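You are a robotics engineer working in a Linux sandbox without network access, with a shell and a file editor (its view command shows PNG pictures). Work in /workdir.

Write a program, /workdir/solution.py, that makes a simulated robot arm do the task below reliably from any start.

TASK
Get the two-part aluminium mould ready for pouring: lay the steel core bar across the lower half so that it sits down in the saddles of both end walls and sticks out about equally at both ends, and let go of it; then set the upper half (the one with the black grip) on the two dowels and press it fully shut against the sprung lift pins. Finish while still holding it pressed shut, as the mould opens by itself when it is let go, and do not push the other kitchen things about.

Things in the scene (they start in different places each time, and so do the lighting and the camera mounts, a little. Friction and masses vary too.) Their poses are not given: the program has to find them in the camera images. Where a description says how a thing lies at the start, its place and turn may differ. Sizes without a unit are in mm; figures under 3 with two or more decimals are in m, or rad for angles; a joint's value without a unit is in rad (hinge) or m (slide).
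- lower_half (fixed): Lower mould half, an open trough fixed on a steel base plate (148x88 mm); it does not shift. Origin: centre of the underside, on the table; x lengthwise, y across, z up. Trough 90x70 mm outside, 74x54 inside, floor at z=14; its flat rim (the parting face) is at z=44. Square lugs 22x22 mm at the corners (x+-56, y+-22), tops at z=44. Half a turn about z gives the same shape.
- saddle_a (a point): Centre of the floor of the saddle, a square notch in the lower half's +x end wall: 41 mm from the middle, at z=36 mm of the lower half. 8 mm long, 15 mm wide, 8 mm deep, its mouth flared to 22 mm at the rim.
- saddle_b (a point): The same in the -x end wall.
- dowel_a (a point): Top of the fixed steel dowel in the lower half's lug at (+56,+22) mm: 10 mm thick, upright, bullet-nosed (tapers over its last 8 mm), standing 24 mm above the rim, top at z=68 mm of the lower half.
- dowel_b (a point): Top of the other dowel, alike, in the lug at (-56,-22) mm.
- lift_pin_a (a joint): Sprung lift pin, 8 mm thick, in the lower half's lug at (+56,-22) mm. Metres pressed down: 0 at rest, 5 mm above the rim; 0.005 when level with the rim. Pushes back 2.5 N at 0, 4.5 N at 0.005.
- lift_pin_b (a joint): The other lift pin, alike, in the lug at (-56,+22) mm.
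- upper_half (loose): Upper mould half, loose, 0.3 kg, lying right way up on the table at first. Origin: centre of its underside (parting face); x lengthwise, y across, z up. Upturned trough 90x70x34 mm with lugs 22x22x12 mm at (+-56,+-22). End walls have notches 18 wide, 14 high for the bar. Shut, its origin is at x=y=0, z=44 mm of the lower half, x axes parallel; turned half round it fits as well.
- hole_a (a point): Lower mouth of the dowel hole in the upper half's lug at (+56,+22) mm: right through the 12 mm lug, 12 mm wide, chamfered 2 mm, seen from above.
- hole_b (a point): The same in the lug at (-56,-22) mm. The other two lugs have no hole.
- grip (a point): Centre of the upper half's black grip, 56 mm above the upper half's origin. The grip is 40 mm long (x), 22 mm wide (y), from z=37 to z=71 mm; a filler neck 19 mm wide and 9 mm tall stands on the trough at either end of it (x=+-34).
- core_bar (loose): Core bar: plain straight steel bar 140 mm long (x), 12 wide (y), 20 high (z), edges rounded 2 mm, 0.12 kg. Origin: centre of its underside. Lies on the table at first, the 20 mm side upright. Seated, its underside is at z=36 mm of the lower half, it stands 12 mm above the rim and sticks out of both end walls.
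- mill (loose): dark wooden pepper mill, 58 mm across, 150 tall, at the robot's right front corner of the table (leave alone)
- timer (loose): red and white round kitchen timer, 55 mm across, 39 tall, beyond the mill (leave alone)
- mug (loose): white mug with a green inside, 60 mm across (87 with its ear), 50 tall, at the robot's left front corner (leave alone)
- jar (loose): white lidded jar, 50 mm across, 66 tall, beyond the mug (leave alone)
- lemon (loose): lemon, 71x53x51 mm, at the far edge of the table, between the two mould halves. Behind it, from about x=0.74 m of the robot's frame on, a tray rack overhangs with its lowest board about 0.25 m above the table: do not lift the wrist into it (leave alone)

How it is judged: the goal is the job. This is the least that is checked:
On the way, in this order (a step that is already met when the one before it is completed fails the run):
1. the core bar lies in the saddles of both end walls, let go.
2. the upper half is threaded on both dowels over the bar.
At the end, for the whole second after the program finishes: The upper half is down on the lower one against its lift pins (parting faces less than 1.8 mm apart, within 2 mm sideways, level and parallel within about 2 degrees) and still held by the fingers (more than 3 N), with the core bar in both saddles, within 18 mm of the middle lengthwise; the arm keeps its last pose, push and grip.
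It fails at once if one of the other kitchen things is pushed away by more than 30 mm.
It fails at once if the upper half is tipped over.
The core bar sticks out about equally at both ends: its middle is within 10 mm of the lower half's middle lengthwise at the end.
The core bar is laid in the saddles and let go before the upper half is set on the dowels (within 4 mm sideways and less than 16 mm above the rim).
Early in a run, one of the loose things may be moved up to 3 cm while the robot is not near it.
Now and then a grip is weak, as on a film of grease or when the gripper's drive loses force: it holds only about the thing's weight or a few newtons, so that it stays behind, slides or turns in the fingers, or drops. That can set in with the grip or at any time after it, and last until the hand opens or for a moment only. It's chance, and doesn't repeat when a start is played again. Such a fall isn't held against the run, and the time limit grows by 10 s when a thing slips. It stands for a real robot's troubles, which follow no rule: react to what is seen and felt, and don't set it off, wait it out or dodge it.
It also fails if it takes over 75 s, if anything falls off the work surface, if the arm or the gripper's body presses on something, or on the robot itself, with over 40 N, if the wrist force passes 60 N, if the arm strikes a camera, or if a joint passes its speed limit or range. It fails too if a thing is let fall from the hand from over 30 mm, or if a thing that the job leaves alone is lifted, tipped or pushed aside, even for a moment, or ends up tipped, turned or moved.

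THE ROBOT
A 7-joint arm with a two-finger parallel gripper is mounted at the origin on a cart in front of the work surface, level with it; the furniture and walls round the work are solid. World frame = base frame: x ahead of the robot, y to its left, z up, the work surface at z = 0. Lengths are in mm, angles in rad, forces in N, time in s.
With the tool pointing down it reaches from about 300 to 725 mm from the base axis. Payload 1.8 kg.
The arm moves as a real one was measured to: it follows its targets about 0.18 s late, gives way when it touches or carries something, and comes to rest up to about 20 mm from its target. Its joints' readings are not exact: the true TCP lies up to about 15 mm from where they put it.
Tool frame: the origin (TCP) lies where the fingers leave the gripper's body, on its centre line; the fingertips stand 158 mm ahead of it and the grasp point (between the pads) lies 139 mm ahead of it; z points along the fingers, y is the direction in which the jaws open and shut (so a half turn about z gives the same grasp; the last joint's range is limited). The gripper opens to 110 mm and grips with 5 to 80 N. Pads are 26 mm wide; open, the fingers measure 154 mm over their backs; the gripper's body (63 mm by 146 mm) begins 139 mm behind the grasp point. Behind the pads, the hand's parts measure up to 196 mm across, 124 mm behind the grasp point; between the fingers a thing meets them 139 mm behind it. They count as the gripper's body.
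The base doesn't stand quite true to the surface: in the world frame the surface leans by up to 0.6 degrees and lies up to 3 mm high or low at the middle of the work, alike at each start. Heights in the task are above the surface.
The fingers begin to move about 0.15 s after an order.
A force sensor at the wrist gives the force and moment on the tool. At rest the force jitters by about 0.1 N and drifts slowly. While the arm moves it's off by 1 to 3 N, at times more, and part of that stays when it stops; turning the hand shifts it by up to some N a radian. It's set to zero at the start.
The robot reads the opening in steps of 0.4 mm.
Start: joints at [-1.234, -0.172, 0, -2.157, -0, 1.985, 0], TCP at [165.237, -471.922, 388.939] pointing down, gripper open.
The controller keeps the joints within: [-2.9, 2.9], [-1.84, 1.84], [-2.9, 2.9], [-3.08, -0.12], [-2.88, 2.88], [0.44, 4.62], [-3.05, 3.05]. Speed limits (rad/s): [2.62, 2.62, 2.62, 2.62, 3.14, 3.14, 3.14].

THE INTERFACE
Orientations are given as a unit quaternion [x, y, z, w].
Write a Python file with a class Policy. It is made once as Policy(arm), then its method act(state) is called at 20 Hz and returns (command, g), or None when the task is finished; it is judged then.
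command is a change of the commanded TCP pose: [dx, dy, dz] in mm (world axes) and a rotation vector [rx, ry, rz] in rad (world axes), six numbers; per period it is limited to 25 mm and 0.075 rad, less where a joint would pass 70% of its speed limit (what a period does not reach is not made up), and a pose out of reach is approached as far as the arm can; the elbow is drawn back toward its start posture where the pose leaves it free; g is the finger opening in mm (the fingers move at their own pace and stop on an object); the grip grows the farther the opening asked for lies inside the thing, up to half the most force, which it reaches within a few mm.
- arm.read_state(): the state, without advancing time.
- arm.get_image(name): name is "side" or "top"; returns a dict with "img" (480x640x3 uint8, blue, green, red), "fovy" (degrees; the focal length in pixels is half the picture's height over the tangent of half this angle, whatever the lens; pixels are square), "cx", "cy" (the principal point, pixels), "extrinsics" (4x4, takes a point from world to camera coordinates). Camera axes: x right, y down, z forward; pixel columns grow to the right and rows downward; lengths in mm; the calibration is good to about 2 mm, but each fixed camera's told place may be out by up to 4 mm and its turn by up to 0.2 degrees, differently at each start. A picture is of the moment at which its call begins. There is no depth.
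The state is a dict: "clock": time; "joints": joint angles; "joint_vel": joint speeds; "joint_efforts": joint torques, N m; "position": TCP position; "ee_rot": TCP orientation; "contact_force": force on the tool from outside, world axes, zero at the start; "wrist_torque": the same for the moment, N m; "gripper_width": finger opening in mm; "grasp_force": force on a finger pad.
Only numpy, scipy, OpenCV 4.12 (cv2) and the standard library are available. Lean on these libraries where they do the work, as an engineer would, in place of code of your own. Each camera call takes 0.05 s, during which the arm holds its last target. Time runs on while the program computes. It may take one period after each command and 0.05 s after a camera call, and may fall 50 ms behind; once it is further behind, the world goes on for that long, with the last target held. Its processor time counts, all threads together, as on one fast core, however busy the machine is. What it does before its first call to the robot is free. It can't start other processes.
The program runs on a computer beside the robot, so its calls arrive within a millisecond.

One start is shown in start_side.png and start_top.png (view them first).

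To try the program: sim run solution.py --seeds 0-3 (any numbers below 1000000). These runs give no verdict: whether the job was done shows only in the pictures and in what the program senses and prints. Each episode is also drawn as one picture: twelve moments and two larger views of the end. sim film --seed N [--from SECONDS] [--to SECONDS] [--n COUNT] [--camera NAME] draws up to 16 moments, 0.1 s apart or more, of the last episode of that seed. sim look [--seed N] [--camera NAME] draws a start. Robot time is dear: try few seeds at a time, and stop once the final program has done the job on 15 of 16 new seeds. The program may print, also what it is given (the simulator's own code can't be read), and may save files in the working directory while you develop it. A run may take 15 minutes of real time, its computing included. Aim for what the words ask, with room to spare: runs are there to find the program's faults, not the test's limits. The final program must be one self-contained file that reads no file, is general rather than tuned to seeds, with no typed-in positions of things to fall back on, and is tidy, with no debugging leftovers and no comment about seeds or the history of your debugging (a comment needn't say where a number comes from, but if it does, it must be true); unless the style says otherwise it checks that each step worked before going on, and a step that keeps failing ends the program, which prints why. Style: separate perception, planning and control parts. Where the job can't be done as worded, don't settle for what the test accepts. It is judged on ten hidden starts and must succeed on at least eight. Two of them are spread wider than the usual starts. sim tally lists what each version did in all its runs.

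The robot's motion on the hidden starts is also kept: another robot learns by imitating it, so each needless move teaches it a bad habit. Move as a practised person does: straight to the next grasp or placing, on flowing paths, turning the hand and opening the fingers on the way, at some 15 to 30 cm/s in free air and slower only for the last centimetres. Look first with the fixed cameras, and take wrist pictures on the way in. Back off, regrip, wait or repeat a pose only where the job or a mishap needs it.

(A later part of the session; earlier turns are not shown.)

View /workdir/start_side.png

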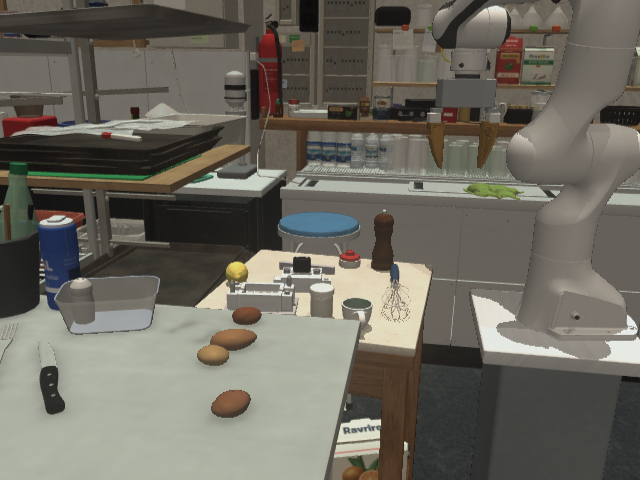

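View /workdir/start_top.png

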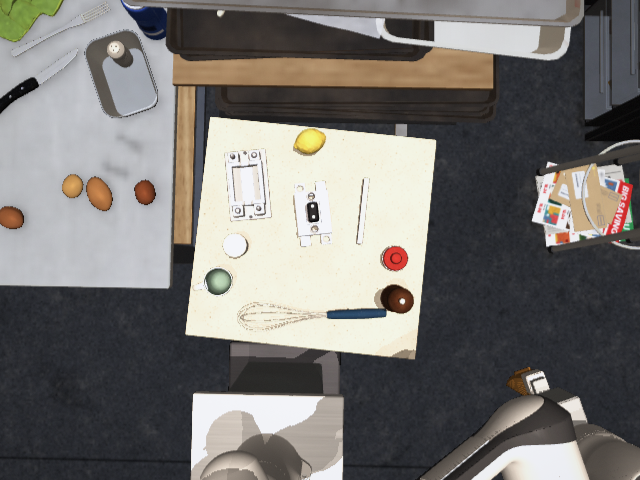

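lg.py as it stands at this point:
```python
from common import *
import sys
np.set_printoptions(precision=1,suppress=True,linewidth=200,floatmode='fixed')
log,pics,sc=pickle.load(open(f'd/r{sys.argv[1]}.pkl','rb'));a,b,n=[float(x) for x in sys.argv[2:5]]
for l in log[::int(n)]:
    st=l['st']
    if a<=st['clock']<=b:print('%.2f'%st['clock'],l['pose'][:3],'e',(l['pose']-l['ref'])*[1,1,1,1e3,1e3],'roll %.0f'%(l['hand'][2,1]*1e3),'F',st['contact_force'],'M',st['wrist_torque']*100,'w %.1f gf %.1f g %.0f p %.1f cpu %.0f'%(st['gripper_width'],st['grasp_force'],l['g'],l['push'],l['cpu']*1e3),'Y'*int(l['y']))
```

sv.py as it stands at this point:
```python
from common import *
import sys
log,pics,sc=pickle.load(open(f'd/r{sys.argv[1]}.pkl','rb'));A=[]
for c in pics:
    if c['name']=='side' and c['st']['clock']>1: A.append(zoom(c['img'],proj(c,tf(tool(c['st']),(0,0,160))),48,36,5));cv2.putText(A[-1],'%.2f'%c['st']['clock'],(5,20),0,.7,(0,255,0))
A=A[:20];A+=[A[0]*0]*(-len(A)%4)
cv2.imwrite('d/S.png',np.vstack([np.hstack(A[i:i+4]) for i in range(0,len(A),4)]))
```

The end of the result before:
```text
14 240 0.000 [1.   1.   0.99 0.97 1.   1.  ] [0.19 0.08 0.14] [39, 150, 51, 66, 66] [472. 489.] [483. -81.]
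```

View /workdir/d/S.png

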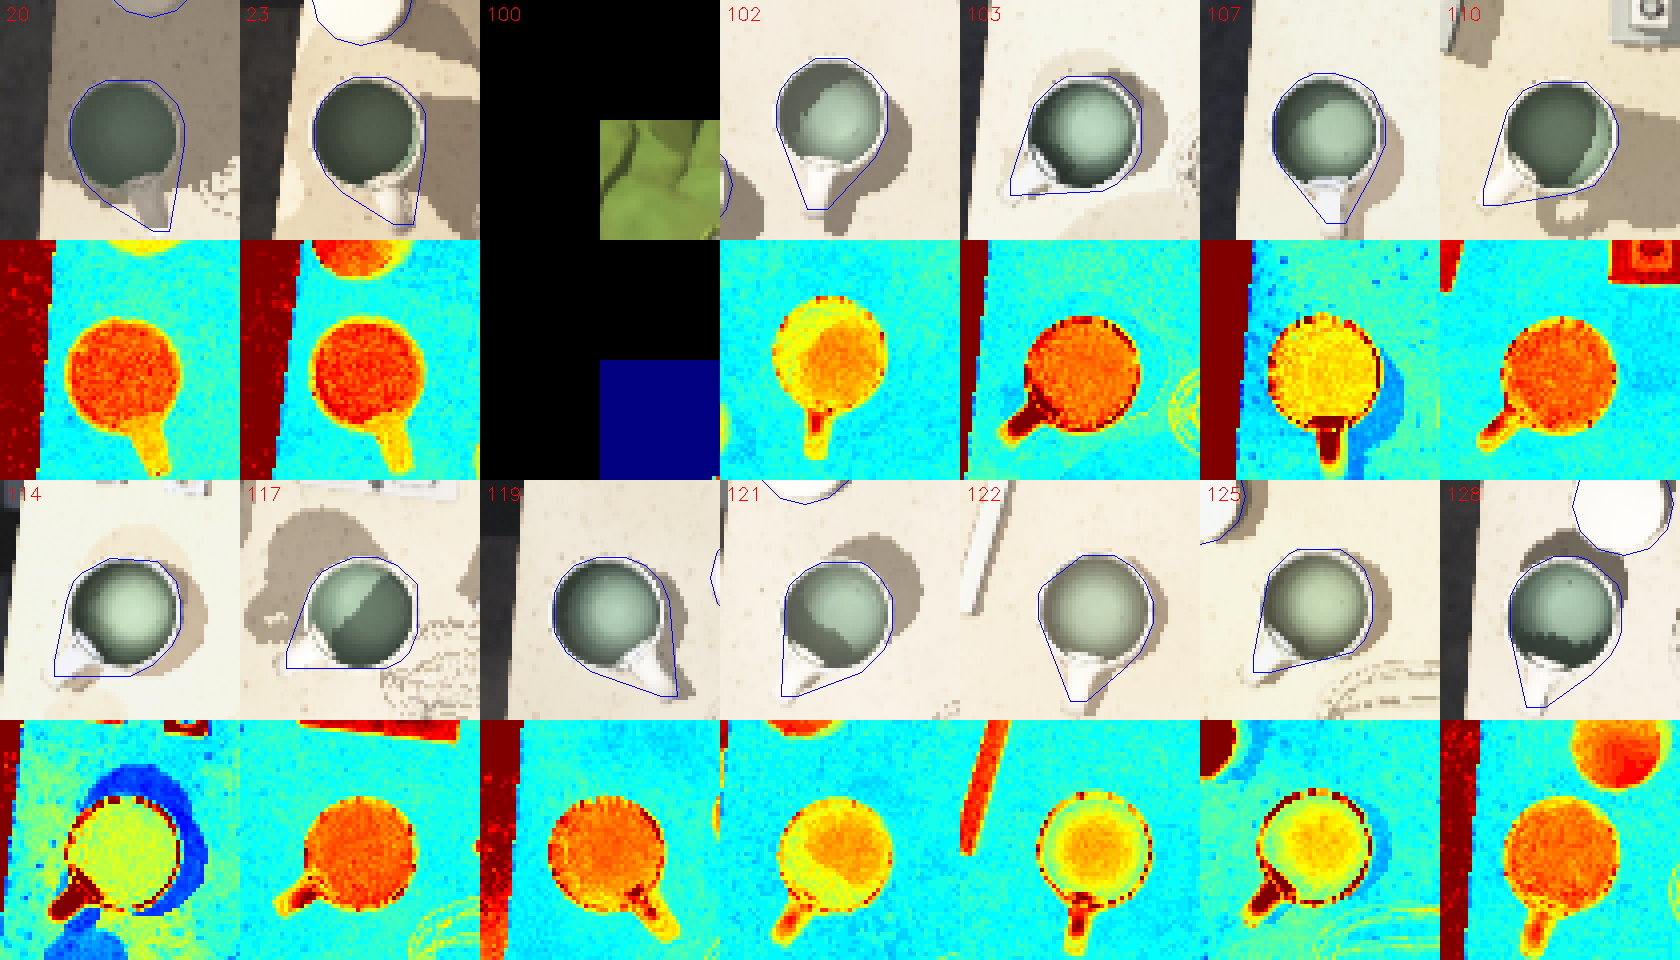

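```bash
cd /workdir && for s in 20 117 111 106; do sim run dev.py --seeds $s | grep -v "^1 run"; done
```

```text
seed 20: ran (13.85 s)
  peaks (forces smoothed over 0.04 s; joint_speed as a share of its limit): {'wrist_N': 17.17, 'joint_speed': 0.31}
  printed:
    6.2 s: core bar let go +0.1 mm from the saddles' floor.
    7.5 s: core bar seen in the saddles, +1.5 mm off the middle.
    12.6 s: pressing with 19 N, 5.4 mm below the first touch and -0.8 mm from the shut height.
    log r34
seed 20 drawn, picture: /workdir/pics/film_89_20.png
seed 117: ran (14.4 s, 0.05 s of it while the program computed)
  peaks (forces smoothed over 0.04 s; joint_speed as a share of its limit): {'wrist_N': 16.24, 'joint_speed': 0.23}
  printed:
    6.0 s: core bar let go -0.2 mm from the saddles' floor.
    7.8 s: core bar seen in the saddles, +1.5 mm off the middle.
    13.1 s: pressing with 19 N, 5.1 mm below the first touch and +3.9 mm from the shut height.
    log r35
seed 117 drawn, picture: /workdir/pics/film_90_117.png
seed 111: ran (14.4 s)
  peaks (forces smoothed over 0.04 s; joint_speed as a share of its limit): {'wrist_N': 19.49, 'joint_speed': 0.23}
  printed:
    6.3 s: core bar let go +0.0 mm from the saddles' floor.
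    8.1 s: core bar seen in the saddles, +1.5 mm off the middle.
    13.1 s: pressing with 21 N, 5.4 mm below the first touch and -0.8 mm from the shut height.
    log r36
seed 111 drawn, picture: /workdir/pics/film_91_111.png
seed 106: ran (16.85 s)
  peaks (forces smoothed over 0.04 s; joint_speed as a share of its limit): {'wrist_N': 16.39, 'joint_speed': 0.29}
  printed:
    6.4 s: core bar let go -0.0 mm from the saddles' floor.
    7.6 s: core bar seen in the saddles, +1.5 mm off the middle.
    8.0 s: the fingers met something on the way to the upper half.
    9.9 s: core bar seen in the saddles, +0.0 mm off the middle.
    15.6 s: pressing with 19 N, 5.3 mm below the first touch and -0.7 mm from the shut height.
    log r37
seed 106 drawn, picture: /workdir/pics/film_92_106.png
```

```bash
cd /workdir && python3 lg.py 35 9 13.3 2; echo; python3 lg.py 37 6.3 10 1; python3 sv.py 35; python3 -c "
import pickle
for k in (35,37):print(pickle.load(open(f'd/r{k}.pkl','rb'))[2])"
```

View /workdir/d/S.png

View /workdir/pics/film_92_106.png

```text
9.00 [ 601.3 -242.7   41.5] e [ 0.5  0.9  0.3 -0.2  2.0] roll 0 F [0.6 4.2 0.1] M [-3.4  9.1 -3.1] w 46.1 gf 0.0 g 0 p 0.0 cpu 1 
9.10 [ 601.2 -242.7   41.1] e [ 0.4  0.9  0.1 -0.5  1.6] roll 1 F [1.7 3.7 3.1] M [17.8  5.3 10.9] w 20.4 gf 36.5 g 0 p 0.0 cpu 1 
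9.20 [ 601.3 -242.7   41.1] e [ 0.5  1.0  0.1 -1.3  0.9] roll 2 F [0.5 4.5 1.4] M [-6.1 20.9 -3.4] w 20.0 gf 40.0 g 0 p -2.9 cpu 1 
9.30 [ 601.4 -242.8   41.1] e [ 0.6  0.9  0.1 -0.9  0.4] roll 2 F [ 0.7  4.4 -0.2] M [-4.5 13.8 -1.1] w 20.0 gf 40.0 g 0 p -2.9 cpu 2 
9.40 [ 601.6 -243.0   41.9] e [ 0.8  0.7 -0.6 -1.2 -0.8] roll 3 F [ 0.6  4.4 -4.3] M [-6.3  7.7 -1.3] w 20.0 gf 40.0 g 0 p -2.9 cpu 1 
9.50 [ 601.9 -243.0   46.8] e [ 1.1  0.7 -1.7 -1.4 -1.5] roll 3 F [ 1.1  4.4 -5.0] M [-9.1 12.3 -1.9] w 20.0 gf 40.0 g 0 p -2.9 cpu 1 
9.60 [ 602.0 -242.6   58.7] e [ 1.2  1.1 -1.6 -0.1  0.8] roll 4 F [ 0.8  4.7 -4.2] M [ 0.4 12.9 -2.9] w 20.0 gf 40.0 g 0 p -2.9 cpu 2 
9.70 [ 602.6 -243.5   76.2] e [ 1.7  0.1 -0.6  3.5  0.8] roll 1 F [ 0.4  4.0 -4.3] M [-8.5  6.5 -2.1] w 20.0 gf 40.0 g 0 p -2.9 cpu 1 
9.85 [ 601.9 -243.0  104.7] e [1.1 0.6 0.8 2.4 0.9] roll -0 F [-0.1  4.4 -2.3] M [-3.7 12.9 -1.1] w 20.0 gf 40.0 g 0 p -2.9 cpu 1 
9.95 [ 601.2 -242.7  122.7] e [0.4 1.0 0.8 3.4 0.4] roll -1 F [ 0.4  4.2 -3.8] M [-0.6 12.8 -2.0] w 20.0 gf 40.0 g 0 p -2.9 cpu 1 
10.10 [ 600.6 -243.2  149.1] e [-0.2  0.5  0.3  2.8  1.3] roll -1 F [ 1.2  4.3 -3.7] M [-4.3 10.3 -1.3] w 20.0 gf 40.0 g 0 p -2.9 cpu 34 
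10.20 [ 600.6 -243.3  167.3] e [-0.2  0.4  0.6  2.8  1.3] roll -1 F [ 2.0  3.6 -2.8] M [-11.1   8.1  -3.6] w 20.0 gf 40.0 g 0 p -2.9 cpu 1 
10.30 [ 600.1 -241.9  182.6] e [-0.1 -0.2 -0.4  1.3 -1.1] roll -2 F [ 1.3  3.4 -2.8] M [-29.9  -2.4  -2.5] w 20.0 gf 40.0 g 0 p -2.9 cpu 1 
10.45 [ 594.9 -226.5  197.1] e [-0.7 -0.1 -0.7 -2.9 -0.9] roll -0 F [ 2.0  3.2 -2.7] M [-28.6  10.5  -4.2] w 20.0 gf 40.0 g 0 p -2.9 cpu 1 
10.55 [ 588.6 -206.8  201.1] e [-1.1 -0.0  0.2 -3.2  2.3] roll 0 F [ 0.9  3.5 -3.1] M [-20.8   6.5  -2.7] w 20.0 gf 40.0 g 0 p -2.9 cpu 1 
10.70 [ 578.0 -170.4  201.3] e [-0.8  0.3  0.2 -5.0  2.8] roll -1 F [ 1.4  2.0 -3.6] M [-16.0   5.2  -2.2] w 20.0 gf 40.0 g 0 p -2.9 cpu 33 
10.80 [ 570.3 -144.2  200.2] e [-1.2  2.1 -0.8 -3.4  3.7] roll -0 F [ 2.0  5.6 -2.9] M [10.1  8.3 -2.3] w 20.0 gf 40.0 g 0 p -2.9 cpu 1 
10.90 [ 562.3 -120.8  200.2] e [-1.8  1.1 -0.9 -2.7  5.5] roll -1 F [ 1.5  4.1 -4.0] M [-1.1 12.0 -3.1] w 20.0 gf 40.0 g 0 p -2.9 cpu 2 
11.05 [552.1 -85.7 201.1] e [-0.9 -0.5 -0.0 -4.0  2.2] roll -3 F [ 1.0  4.9 -3.3] M [ 3.8  5.5 -2.1] w 20.0 gf 40.0 g 0 p -2.9 cpu 1 
11.15 [544.9 -61.6 200.0] e [-0.8 -0.8  0.1 -1.0  1.5] roll -5 F [ 0.1  3.3 -0.9] M [ 3.0 12.5 -0.9] w 20.4 gf 24.1 g 0 p -2.9 cpu 1 
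11.30 [534.4 -24.7 190.2] e [-0.3 -0.5 -0.7 -2.2 -1.9] roll -3 F [ 0.5  3.9 -1.8] M [-12.5  10.0  -4.3] w 19.7 gf 40.0 g 0 p -2.9 cpu 35 
11.40 [526.5   0.6 178.2] e [-0.8  0.4 -1.2 -0.8 -1.9] roll -3 F [ 0.9  5.1 -4.9] M [ 8.5 13.6 -1.9] w 19.7 gf 40.0 g 0 p -2.9 cpu 1 
11.50 [518.9  23.6 165.3] e [-1.0 -1.1 -0.0 -1.0 -1.4] roll -4 F [ 0.6  3.7 -3.2] M [-2.9 18.4 -3.8] w 19.7 gf 40.0 g 0 p -2.9 cpu 1 
11.65 [509.5  56.6 144.7] e [-0.1 -2.2  0.9 -2.2 -6.9] roll -2 F [-0.0  5.9 -2.1] M [21.5  7.9 -1.4] w 19.7 gf 40.0 g 0 p -2.9 cpu 1 
11.75 [503.0  72.0 131.3] e [-1.9 -2.3  1.6 -0.4 -3.6] roll -2 F [ 0.6  5.1 -4.3] M [24.1 30.5 -4.2] w 19.7 gf 40.0 g 0 p -2.9 cpu 1 
11.90 [502.7  81.8 114.3] e [ 0.4 -1.4  1.6  0.4 -3.1] roll 1 F [ 1.6  4.0 -3.2] M [ 7.7 10.7 -2.9] w 19.7 gf 40.0 g 0 p -2.9 cpu 36 
12.05 [503.1  83.6 102.1] e [ 1.0  0.0 -0.8  2.1  0.5] roll 1 F [ 0.4  4.1 -3.7] M [-3.7 11.5 -3.0] w 19.7 gf 40.0 g 0 p -2.9 cpu 37 
12.15 [502.1  84.2  97.2] e [-0.1  0.6 -1.5  2.2  3.9] roll 1 F [ 0.5  3.5 -3.5] M [-16.9  10.9  -5.8] w 19.7 gf 40.0 g 0 p -2.9 cpu 1 Y
12.25 [502.9  84.0  94.5] e [ 0.8  0.4 -0.3  2.6  1.0] roll 1 F [0.0 4.0 0.8] M [-17.1  27.2  -5.3] w 19.7 gf 40.0 g 0 p -2.9 cpu 1 Y
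12.35 [503.6  84.1  94.1] e [ 0.0 -0.0  0.0 -0.1 -0.9] roll 1 F [-0.6  3.5  2.4] M [-21.2  60.3  -1.1] w 19.7 gf 40.0 g 0 p 0.1 cpu 1 Y
12.45 [503.5  84.1  94.0] e [-0.0  0.0  0.0  0.1 -0.8] roll 1 F [-0.4  3.3  2.3] M [-29.0  52.3  -5.5] w 19.7 gf 40.0 g 0 p 3.1 cpu 1 Y
12.55 [503.5  84.1  94.0] e [-0.1  0.0  0.0  0.1 -0.7] roll 1 F [-0.2  3.4  2.7] M [-25.1  49.9  -7.0] w 19.7 gf 40.0 g 0 p 6.1 cpu 1 Y
12.65 [503.0  84.1  93.1] e [-0.6  0.0  0.0  0.1  1.0] roll 0 F [0.9 3.3 3.2] M [-13.2 -11.3  -4.8] w 19.7 gf 40.0 g 0 p 9.1 cpu 1 Y
12.75 [502.9  84.1  91.2] e [-0.6  0.0  0.0 -0.0  2.5] roll 1 F [1.3 3.5 4.3] M [-16.8 -17.4  -2.5] w 19.7 gf 40.0 g 0 p 12.1 cpu 1 Y
12.85 [502.9  84.0  89.1] e [-0.6 -0.1  0.0  0.1  4.2] roll 1 F [-1.8  4.3 16.8] M [  2.0 103.6  -0.3] w 19.7 gf 40.0 g 0 p 15.0 cpu 1 Y
12.95 [502.8  84.0  89.0] e [-0.6 -0.0  0.0  0.3  4.2] roll 0 F [-1.2  3.6 14.7] M [-23.2  61.7  -5.6] w 19.7 gf 40.0 g 0 p 15.0 cpu 1 Y
13.05 [502.8  84.0  89.0] e [-0.7 -0.1  0.0  0.3  4.3] roll 0 F [-1.0  3.9 15.9] M [-14.4  49.1  -4.8] w 19.7 gf 40.0 g 0 p 15.0 cpu 1 Y

6.30 [ 573.4 -187.6   40.1] e [ 0.7 -0.2  0.1  0.3  0.6] roll 1 F [-2.1 -1.5  1.5] M [12.1 16.9  6.0] w 9.8 gf 40.0 g 28 p 0.0 cpu 0 Y
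6.35 [ 573.4 -187.6   40.1] e [ 0.7 -0.2  0.1  0.3  0.6] roll 1 F [-1.8 -1.7 -0.1] M [4.0 7.8 4.4] w 18.5 gf 0.0 g 28 p 0.0 cpu 1 Y
6.40 [ 573.2 -187.7   39.9] e [ 0.5 -0.3 -0.1  0.2  0.9] roll 1 F [-1.9 -1.5  0.1] M [1.9 9.6 2.7] w 24.6 gf 0.0 g 28 p 0.0 cpu 10 
6.45 [ 573.0 -187.7   39.8] e [ 0.3 -0.3 -0.2  0.1  1.2] roll 1 F [-2.1 -1.7 -0.1] M [ 3.4 12.0  3.9] w 26.8 gf 0.0 g 28 p 0.0 cpu 1 
6.50 [ 572.9 -187.8   39.8] e [ 0.2 -0.4 -0.2 -0.0  1.4] roll 1 F [-2.2 -1.8 -0.1] M [2.2 9.7 3.8] w 27.6 gf 0.0 g 28 p 0.0 cpu 1 
6.55 [ 572.9 -187.8   39.7] e [ 0.2 -0.4 -0.3 -0.0  1.4] roll 1 F [-2.1 -1.7 -0.1] M [1.6 9.8 2.5] w 28.0 gf 0.0 g 28 p 0.0 cpu 1 
6.60 [ 572.9 -187.8   39.8] e [ 0.2 -0.4 -0.5  0.1  1.4] roll 1 F [-2.1 -1.6 -0.2] M [0.9 9.2 3.5] w 28.0 gf 0.0 g 28 p 0.0 cpu 2 
6.65 [ 573.2 -187.7   40.1] e [ 0.4 -0.3 -0.9  0.3  0.8] roll 1 F [-2.3 -1.8 -0.5] M [ 2.4 12.6  1.5] w 28.0 gf 0.0 g 28 p 0.0 cpu 3 
6.75 [ 573.2 -187.4   44.0] e [ 0.5  0.0 -1.5  1.0  0.4] roll 0 F [-1.8 -1.7 -1.2] M [2.5 9.5 3.2] w 28.0 gf 0.0 g 28 p 0.0 cpu 26 
6.80 [ 572.8 -186.9   47.9] e [ 0.1  0.5 -1.2  1.6  2.1] roll 1 F [-1.9 -1.8 -0.1] M [ 2.1 15.6  3.3] w 28.0 gf 0.0 g 28 p 0.0 cpu 2 
6.90 [ 573.6 -184.4   58.4] e [ 0.8  0.9 -0.2  2.9  1.6] roll -0 F [-2.2 -3.4  0.5] M [-21.7   7.3   3.5] w 28.0 gf 0.0 g 28 p 0.0 cpu 21 
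6.95 [ 574.3 -180.4   64.0] e [ 1.3  1.6  0.2 -0.0  0.8] roll -1 F [-2.0 -2.8  0.3] M [-11.2  13.8   5.3] w 28.0 gf 0.0 g 28 p 0.0 cpu 1 
7.00 [ 575.3 -174.7   69.2] e [2.0 2.1 0.5 0.7 0.1] roll -1 F [-1.7 -3.0  0.5] M [-13.4   6.3   4.6] w 28.0 gf 0.0 g 46 p 0.0 cpu 2 
7.05 [ 575.8 -167.2   73.5] e [2.1 2.2 0.5 0.4 0.3] roll -1 F [-1.9 -3.2  0.2] M [-13.4   7.2   2.5] w 28.0 gf 0.0 g 46 p 0.0 cpu 1 
7.10 [ 575.8 -157.9   76.6] e [ 1.6  2.1  0.3 -1.1  0.9] roll -1 F [-2.0 -3.5  1.1] M [-11.2   8.2   3.7] w 28.0 gf 0.0 g 46 p 0.0 cpu 1 
7.20 [ 575.6 -134.9   79.8] e [ 0.1  1.7 -0.5 -5.4  1.9] roll 0 F [-3.0 -2.8 -1.6] M [-3.9 11.4  2.5] w 36.7 gf 0.0 g 46 p 0.0 cpu 26 
7.25 [ 575.4 -122.3   80.3] e [-0.9  1.6 -0.5 -7.6  3.5] roll -1 F [-3.3 -1.2  0.7] M [7.0 7.6 4.3] w 42.7 gf 0.0 g 46 p 0.0 cpu 1 
7.35 [575.9 -97.7  81.0] e [-1.8  0.8 -0.0 -4.2  4.9] roll -3 F [-2.1 -1.8  0.4] M [ 2.0 13.0  5.6] w 45.7 gf 0.0 g 46 p 0.0 cpu 25 
7.40 [577.0 -85.2  81.3] e [-1.4  0.5  0.3 -6.4  3.6] roll -2 F [-0.8 -0.5  0.9] M [12.0  7.4  2.3] w 45.7 gf 0.0 g 46 p 0.0 cpu 3 
7.45 [578.1 -73.5  81.6] e [-1.0 -0.1  0.6 -3.9  2.4] roll -2 F [-0.9 -0.0  1.1] M [17.9  9.1  3.3] w 46.1 gf 0.0 g 46 p 0.0 cpu 4 
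7.50 [578.8 -63.2  81.7] e [-0.9 -0.9  0.7 -2.4  2.0] roll -2 F [-0.2  0.6  0.9] M [19.0  5.6  2.8] w 46.1 gf 0.0 g 46 p 0.0 cpu 2 
7.55 [579.2 -54.4  81.5] e [-1.0 -1.6  0.5 -1.9  2.1] roll -1 F [-1.3 -0.1  0.3] M [20.0  8.4  3.5] w 46.1 gf 0.0 g 46 p 0.0 cpu 1 
7.65 [579.9 -41.7  80.8] e [-1.0 -1.9 -0.0 -1.5  1.8] roll -1 F [-1.6  0.0  0.3] M [22.1  7.2  4.0] w 46.1 gf 0.0 g 46 p 0.0 cpu 53 
7.70 [580.2 -37.9  80.2] e [-1.0 -1.5  0.1  0.4  0.7] roll -1 F [-1.6  0.3  0.7] M [21.4  7.3  4.4] w 46.1 gf 0.0 g 46 p 0.0 cpu 1 
7.80 [580.3 -34.8  77.8] e [-1.0 -0.7  1.2  2.1 -0.2] roll -0 F [-1.6 -1.3  0.8] M [ 8.2 12.0  3.3] w 46.1 gf 0.0 g 46 p 0.0 cpu 23 
7.85 [580.7 -34.5  75.3] e [-0.6 -0.4  1.5  2.0 -0.9] roll 0 F [-2.5 -1.1  0.8] M [5.2 9.0 2.4] w 46.1 gf 0.0 g 46 p 0.0 cpu 1 
7.90 [581.0 -34.5  72.2] e [-0.3 -0.3  1.6  2.1 -0.7] roll 0 F [-2.3 -1.4  0.8] M [ 3.7 12.7  3.1] w 46.1 gf 0.0 g 46 p 0.0 cpu 2 
7.95 [581.5 -34.6  69.2] e [ 0.0  0.0  0.0  0.0 -1.0] roll 0 F [-7.2  0.4 19.8] M [  6.3 196.8  -8.6] w 46.1 gf 11.8 g 46 p 0.0 cpu 10 
8.00 [581.8 -34.6  69.7] e [ 0.3 -0.0  0.5 -1.4 -2.2] roll -1 F [-5.8 -0.7 12.2] M [ -4.5 134.2  -5.4] w 46.1 gf 6.1 g 46 p 0.0 cpu 1 
8.05 [582.3 -34.6  70.4] e [ 0.9 -0.1  1.2 -1.5 -4.1] roll -1 F [-3.7 -1.2  6.4] M [-7.1 66.8 -0.3] w 46.1 gf 3.0 g 46 p 0.0 cpu 1 
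8.10 [582.4 -34.7  70.6] e [ 1.0 -0.1  1.4 -1.5 -4.4] roll -1 F [-3.8 -1.4  4.6] M [-2.5 69.0 -1.0] w 46.1 gf 2.3 g 46 p 0.0 cpu 1 
8.20 [582.3 -34.7  71.7] e [ 0.8 -0.1  1.0 -1.5 -4.6] roll -1 F [-1.9 -1.3 -1.0] M [5.1 9.4 3.1] w 46.1 gf 0.0 g 46 p 0.0 cpu 40 
8.25 [581.8 -34.8  73.5] e [ 0.4 -0.2  0.6 -1.5 -3.0] roll -2 F [-2.6 -0.6 -0.7] M [ 5.1 16.5  2.2] w 46.1 gf 0.0 g 46 p 0.0 cpu 1 
8.30 [581.9 -34.9  76.6] e [ 0.5 -0.3 -0.1 -1.5 -2.5] roll -2 F [-1.1 -1.0 -1.0] M [8.0 7.5 2.8] w 46.1 gf 0.0 g 46 p 0.0 cpu 2 
8.35 [581.9 -35.1  81.1] e [ 0.7 -0.2 -0.8 -0.1 -1.5] roll -2 F [-1.3 -0.3 -2.0] M [14.6  5.6  3.5] w 46.1 gf 0.0 g 46 p 0.0 cpu 1 
8.40 [581.1 -36.1  87.3] e [ 0.9  0.2 -1.3  2.2 -0.4] roll -0 F [-0.6 -0.5 -1.1] M [22.7 -2.5  4.3] w 46.1 gf 0.0 g 46 p 0.0 cpu 1 
8.50 [575.8 -44.5 104.1] e [ 0.5 -1.2 -0.9  4.4  1.6] roll -1 F [-0.8  0.6 -2.0] M [27.9 -6.2  3.4] w 46.1 gf 0.0 g 46 p 0.0 cpu 32 
8.55 [571.1 -52.2 114.2] e [ 0.0 -2.8  0.2  4.6  2.4] roll -3 F [-1.9 -0.8 -1.2] M [17.3  3.5  2.8] w 46.1 gf 0.0 g 46 p 0.0 cpu 1 
8.60 [565.9 -60.9 124.4] e [ 0.3 -4.0  1.4  3.3  1.1] roll -4 F [-1.8 -2.5 -0.7] M [6.1 1.7 3.7] w 46.1 gf 0.0 g 46 p 0.0 cpu 1 
8.65 [560.0 -69.7 133.6] e [ 0.8 -3.7  1.9  3.1 -0.8] roll -3 F [-1.1 -1.6  0.0] M [8.3 0.5 3.6] w 46.1 gf 0.0 g 46 p 0.0 cpu 1 
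8.70 [553.1 -78.6 141.5] e [ 0.9 -2.5  1.8  4.0 -2.1] roll -1 F [-1.0 -0.4  0.9] M [6.5 3.0 3.1] w 46.1 gf 0.0 g 46 p 0.0 cpu 1 
8.80 [537.0 -97.7 152.1] e [-0.5 -0.9  0.2  5.4 -0.8] roll -1 F [-1.7 -0.4  0.8] M [12.4  7.2  4.3] w 46.1 gf 0.0 g 46 p 0.0 cpu 36 
8.85 [ 528.6 -108.4  155.3] e [-1.5 -1.1 -0.5  5.5  0.2] roll -2 F [-2.2 -1.6  1.5] M [ 1.6 16.3  1.9] w 46.1 gf 0.0 g 46 p 0.0 cpu 1 
8.90 [ 521.0 -119.0  157.5] e [-1.7 -1.3 -0.8  3.9  0.0] roll -2 F [-2.8 -1.3 -0.1] M [-2.6 11.7  2.7] w 46.1 gf 0.0 g 46 p 0.0 cpu 1 
8.95 [ 514.0 -128.9  158.9] e [-1.4 -0.8 -0.7  3.3 -0.6] roll -1 F [-2.9 -0.5 -0.1] M [ 3.6 14.1  4.6] w 46.1 gf 0.0 g 46 p 0.0 cpu 1 
9.00 [ 507.0 -138.5  159.7] e [-1.0 -0.0 -0.3  3.7 -0.4] roll 1 F [-2.0 -0.4  0.1] M [5.9 8.0 2.5] w 46.1 gf 0.0 g 46 p 0.0 cpu 1 
9.10 [ 492.4 -158.5  160.4] e [-0.9  0.9  0.4  3.6  0.7] roll 3 F [-1.3 -1.1 -0.1] M [13.3  6.2  4.3] w 46.1 gf 0.0 g 46 p 0.0 cpu 33 
9.15 [ 484.9 -169.2  160.4] e [-1.1  0.6  0.4  3.0  0.2] roll 5 F [-2.2 -2.0  1.1] M [-1.5 11.8  2.0] w 46.1 gf 0.0 g 46 p 0.0 cpu 3 
9.20 [ 477.6 -179.6  160.3] e [-1.0  0.6  0.3  0.7 -0.6] roll 6 F [-1.4 -1.4  0.7] M [-1.0 14.8  1.9] w 46.1 gf 0.0 g 46 p 0.0 cpu 1 
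9.25 [ 470.5 -189.9  160.1] e [-0.7  0.6  0.1  0.7 -1.2] roll 5 F [-2.3 -1.2  0.4] M [ 1.4 12.1  4.3] w 46.1 gf 0.0 g 46 p 0.0 cpu 4 
9.30 [ 463.3 -200.3  159.9] e [-0.6  0.7 -0.1  1.5 -1.1] roll 4 F [-2.3 -0.5  0.0] M [3.3 8.6 4.1] w 46.1 gf 0.0 g 46 p 0.0 cpu 1 
9.40 [ 448.8 -220.7  159.8] e [-0.4  1.2 -0.2  2.2 -0.2] roll 3 F [-0.8 -1.0  0.1] M [11.4  4.3  3.7] w 46.1 gf 0.0 g 46 p 0.0 cpu 35 
9.45 [ 441.4 -231.3  159.9] e [-0.4  0.9 -0.1  2.3 -0.6] roll 4 F [-1.5 -1.3 -0.1] M [-1.6 14.4  4.3] w 46.1 gf 0.0 g 46 p 0.0 cpu 1 
9.50 [ 434.2 -241.8  160.0] e [-0.2  0.8  0.0  0.7 -1.3] roll 5 F [-1.1 -1.6 -0.7] M [ 2.6 12.5  1.5] w 46.1 gf 0.0 g 46 p 0.0 cpu 3 
9.55 [ 427.1 -252.3  160.2] e [ 0.0  0.8  0.2  0.7 -1.8] roll 4 F [-2.3 -1.6  1.0] M [ 1.7 10.4  1.7] w 46.1 gf 0.0 g 46 p 0.0 cpu 1 
9.60 [ 420.0 -262.7  160.2] e [ 0.2  0.8  0.2  1.2 -1.8] roll 3 F [-1.3 -1.2 -0.0] M [1.8 9.6 3.5] w 46.1 gf 0.0 g 46 p 0.0 cpu 1 
9.70 [ 405.4 -283.1  160.1] e [ 0.5  1.4  0.1  2.0 -1.8] roll 3 F [-0.7 -1.0  0.2] M [8.4 8.5 4.1] w 46.1 gf 0.0 g 46 p 0.0 cpu 45 
9.75 [ 397.7 -293.8  160.1] e [ 0.1  1.0  0.1  2.3 -2.5] roll 4 F [-1.2 -0.4 -0.8] M [-3.4 11.5  2.8] w 46.1 gf 0.0 g 46 p 0.0 cpu 3 
9.80 [ 390.2 -303.8  160.1] e [-0.2  1.3  0.1  0.9 -3.4] roll 4 F [-2.2 -1.8  0.1] M [-11.4  14.1   2.7] w 46.1 gf 0.0 g 46 p 0.0 cpu 3 
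9.85 [ 383.3 -312.4  160.1] e [-0.4  2.2  0.1  0.4 -3.1] roll 4 F [-2.2 -2.8 -0.7] M [-16.5  26.3   2.7] w 46.1 gf 0.0 g 46 p 0.0 cpu 1 
9.90 [ 377.9 -318.9  160.1] e [-0.4  3.4  0.1  0.3 -2.7] roll 3 F [-3.8 -3.3 -0.0] M [-16.5  38.5   1.2] w 46.1 gf 0.0 g 46 p 0.0 cpu 1 
10.00 [ 375.1 -325.1  160.4] e [ 1.2  4.2  0.4 -0.0 -2.7] roll 1 F [-3.8 -3.5  0.4] M [-20.6  35.2   1.5] w 46.1 gf 0.0 g 46 p 0.0 cpu 48 
{'lower': array([ 5.01745388e+02,  8.36358888e+01, -8.36269162e-02]), 'upper': array([ 6.00806515e+02, -2.43673862e+02, -4.39146307e-02]), 'bar': array([ 5.03114808e+02,  8.20158729e+01, -8.36268568e-02]), 'err': array([ 1.84569107, -1.91982026, -0.25958717, -0.44890608, -0.19309212,
        2.59605154])}
{'lower': array([ 5.92842860e+02, -1.87311065e+02, -2.05804110e-02]), 'upper': array([ 5.88374441e+02, -5.83123302e+01, -1.75985369e-01]), 'bar': array([ 5.92873706e+02, -1.85811402e+02, -2.05803997e-02]), 'err': array([ 2.09851673,  1.84980418,  1.94859769, -0.53980128,  1.00485398,
        2.2702487 ])}
```

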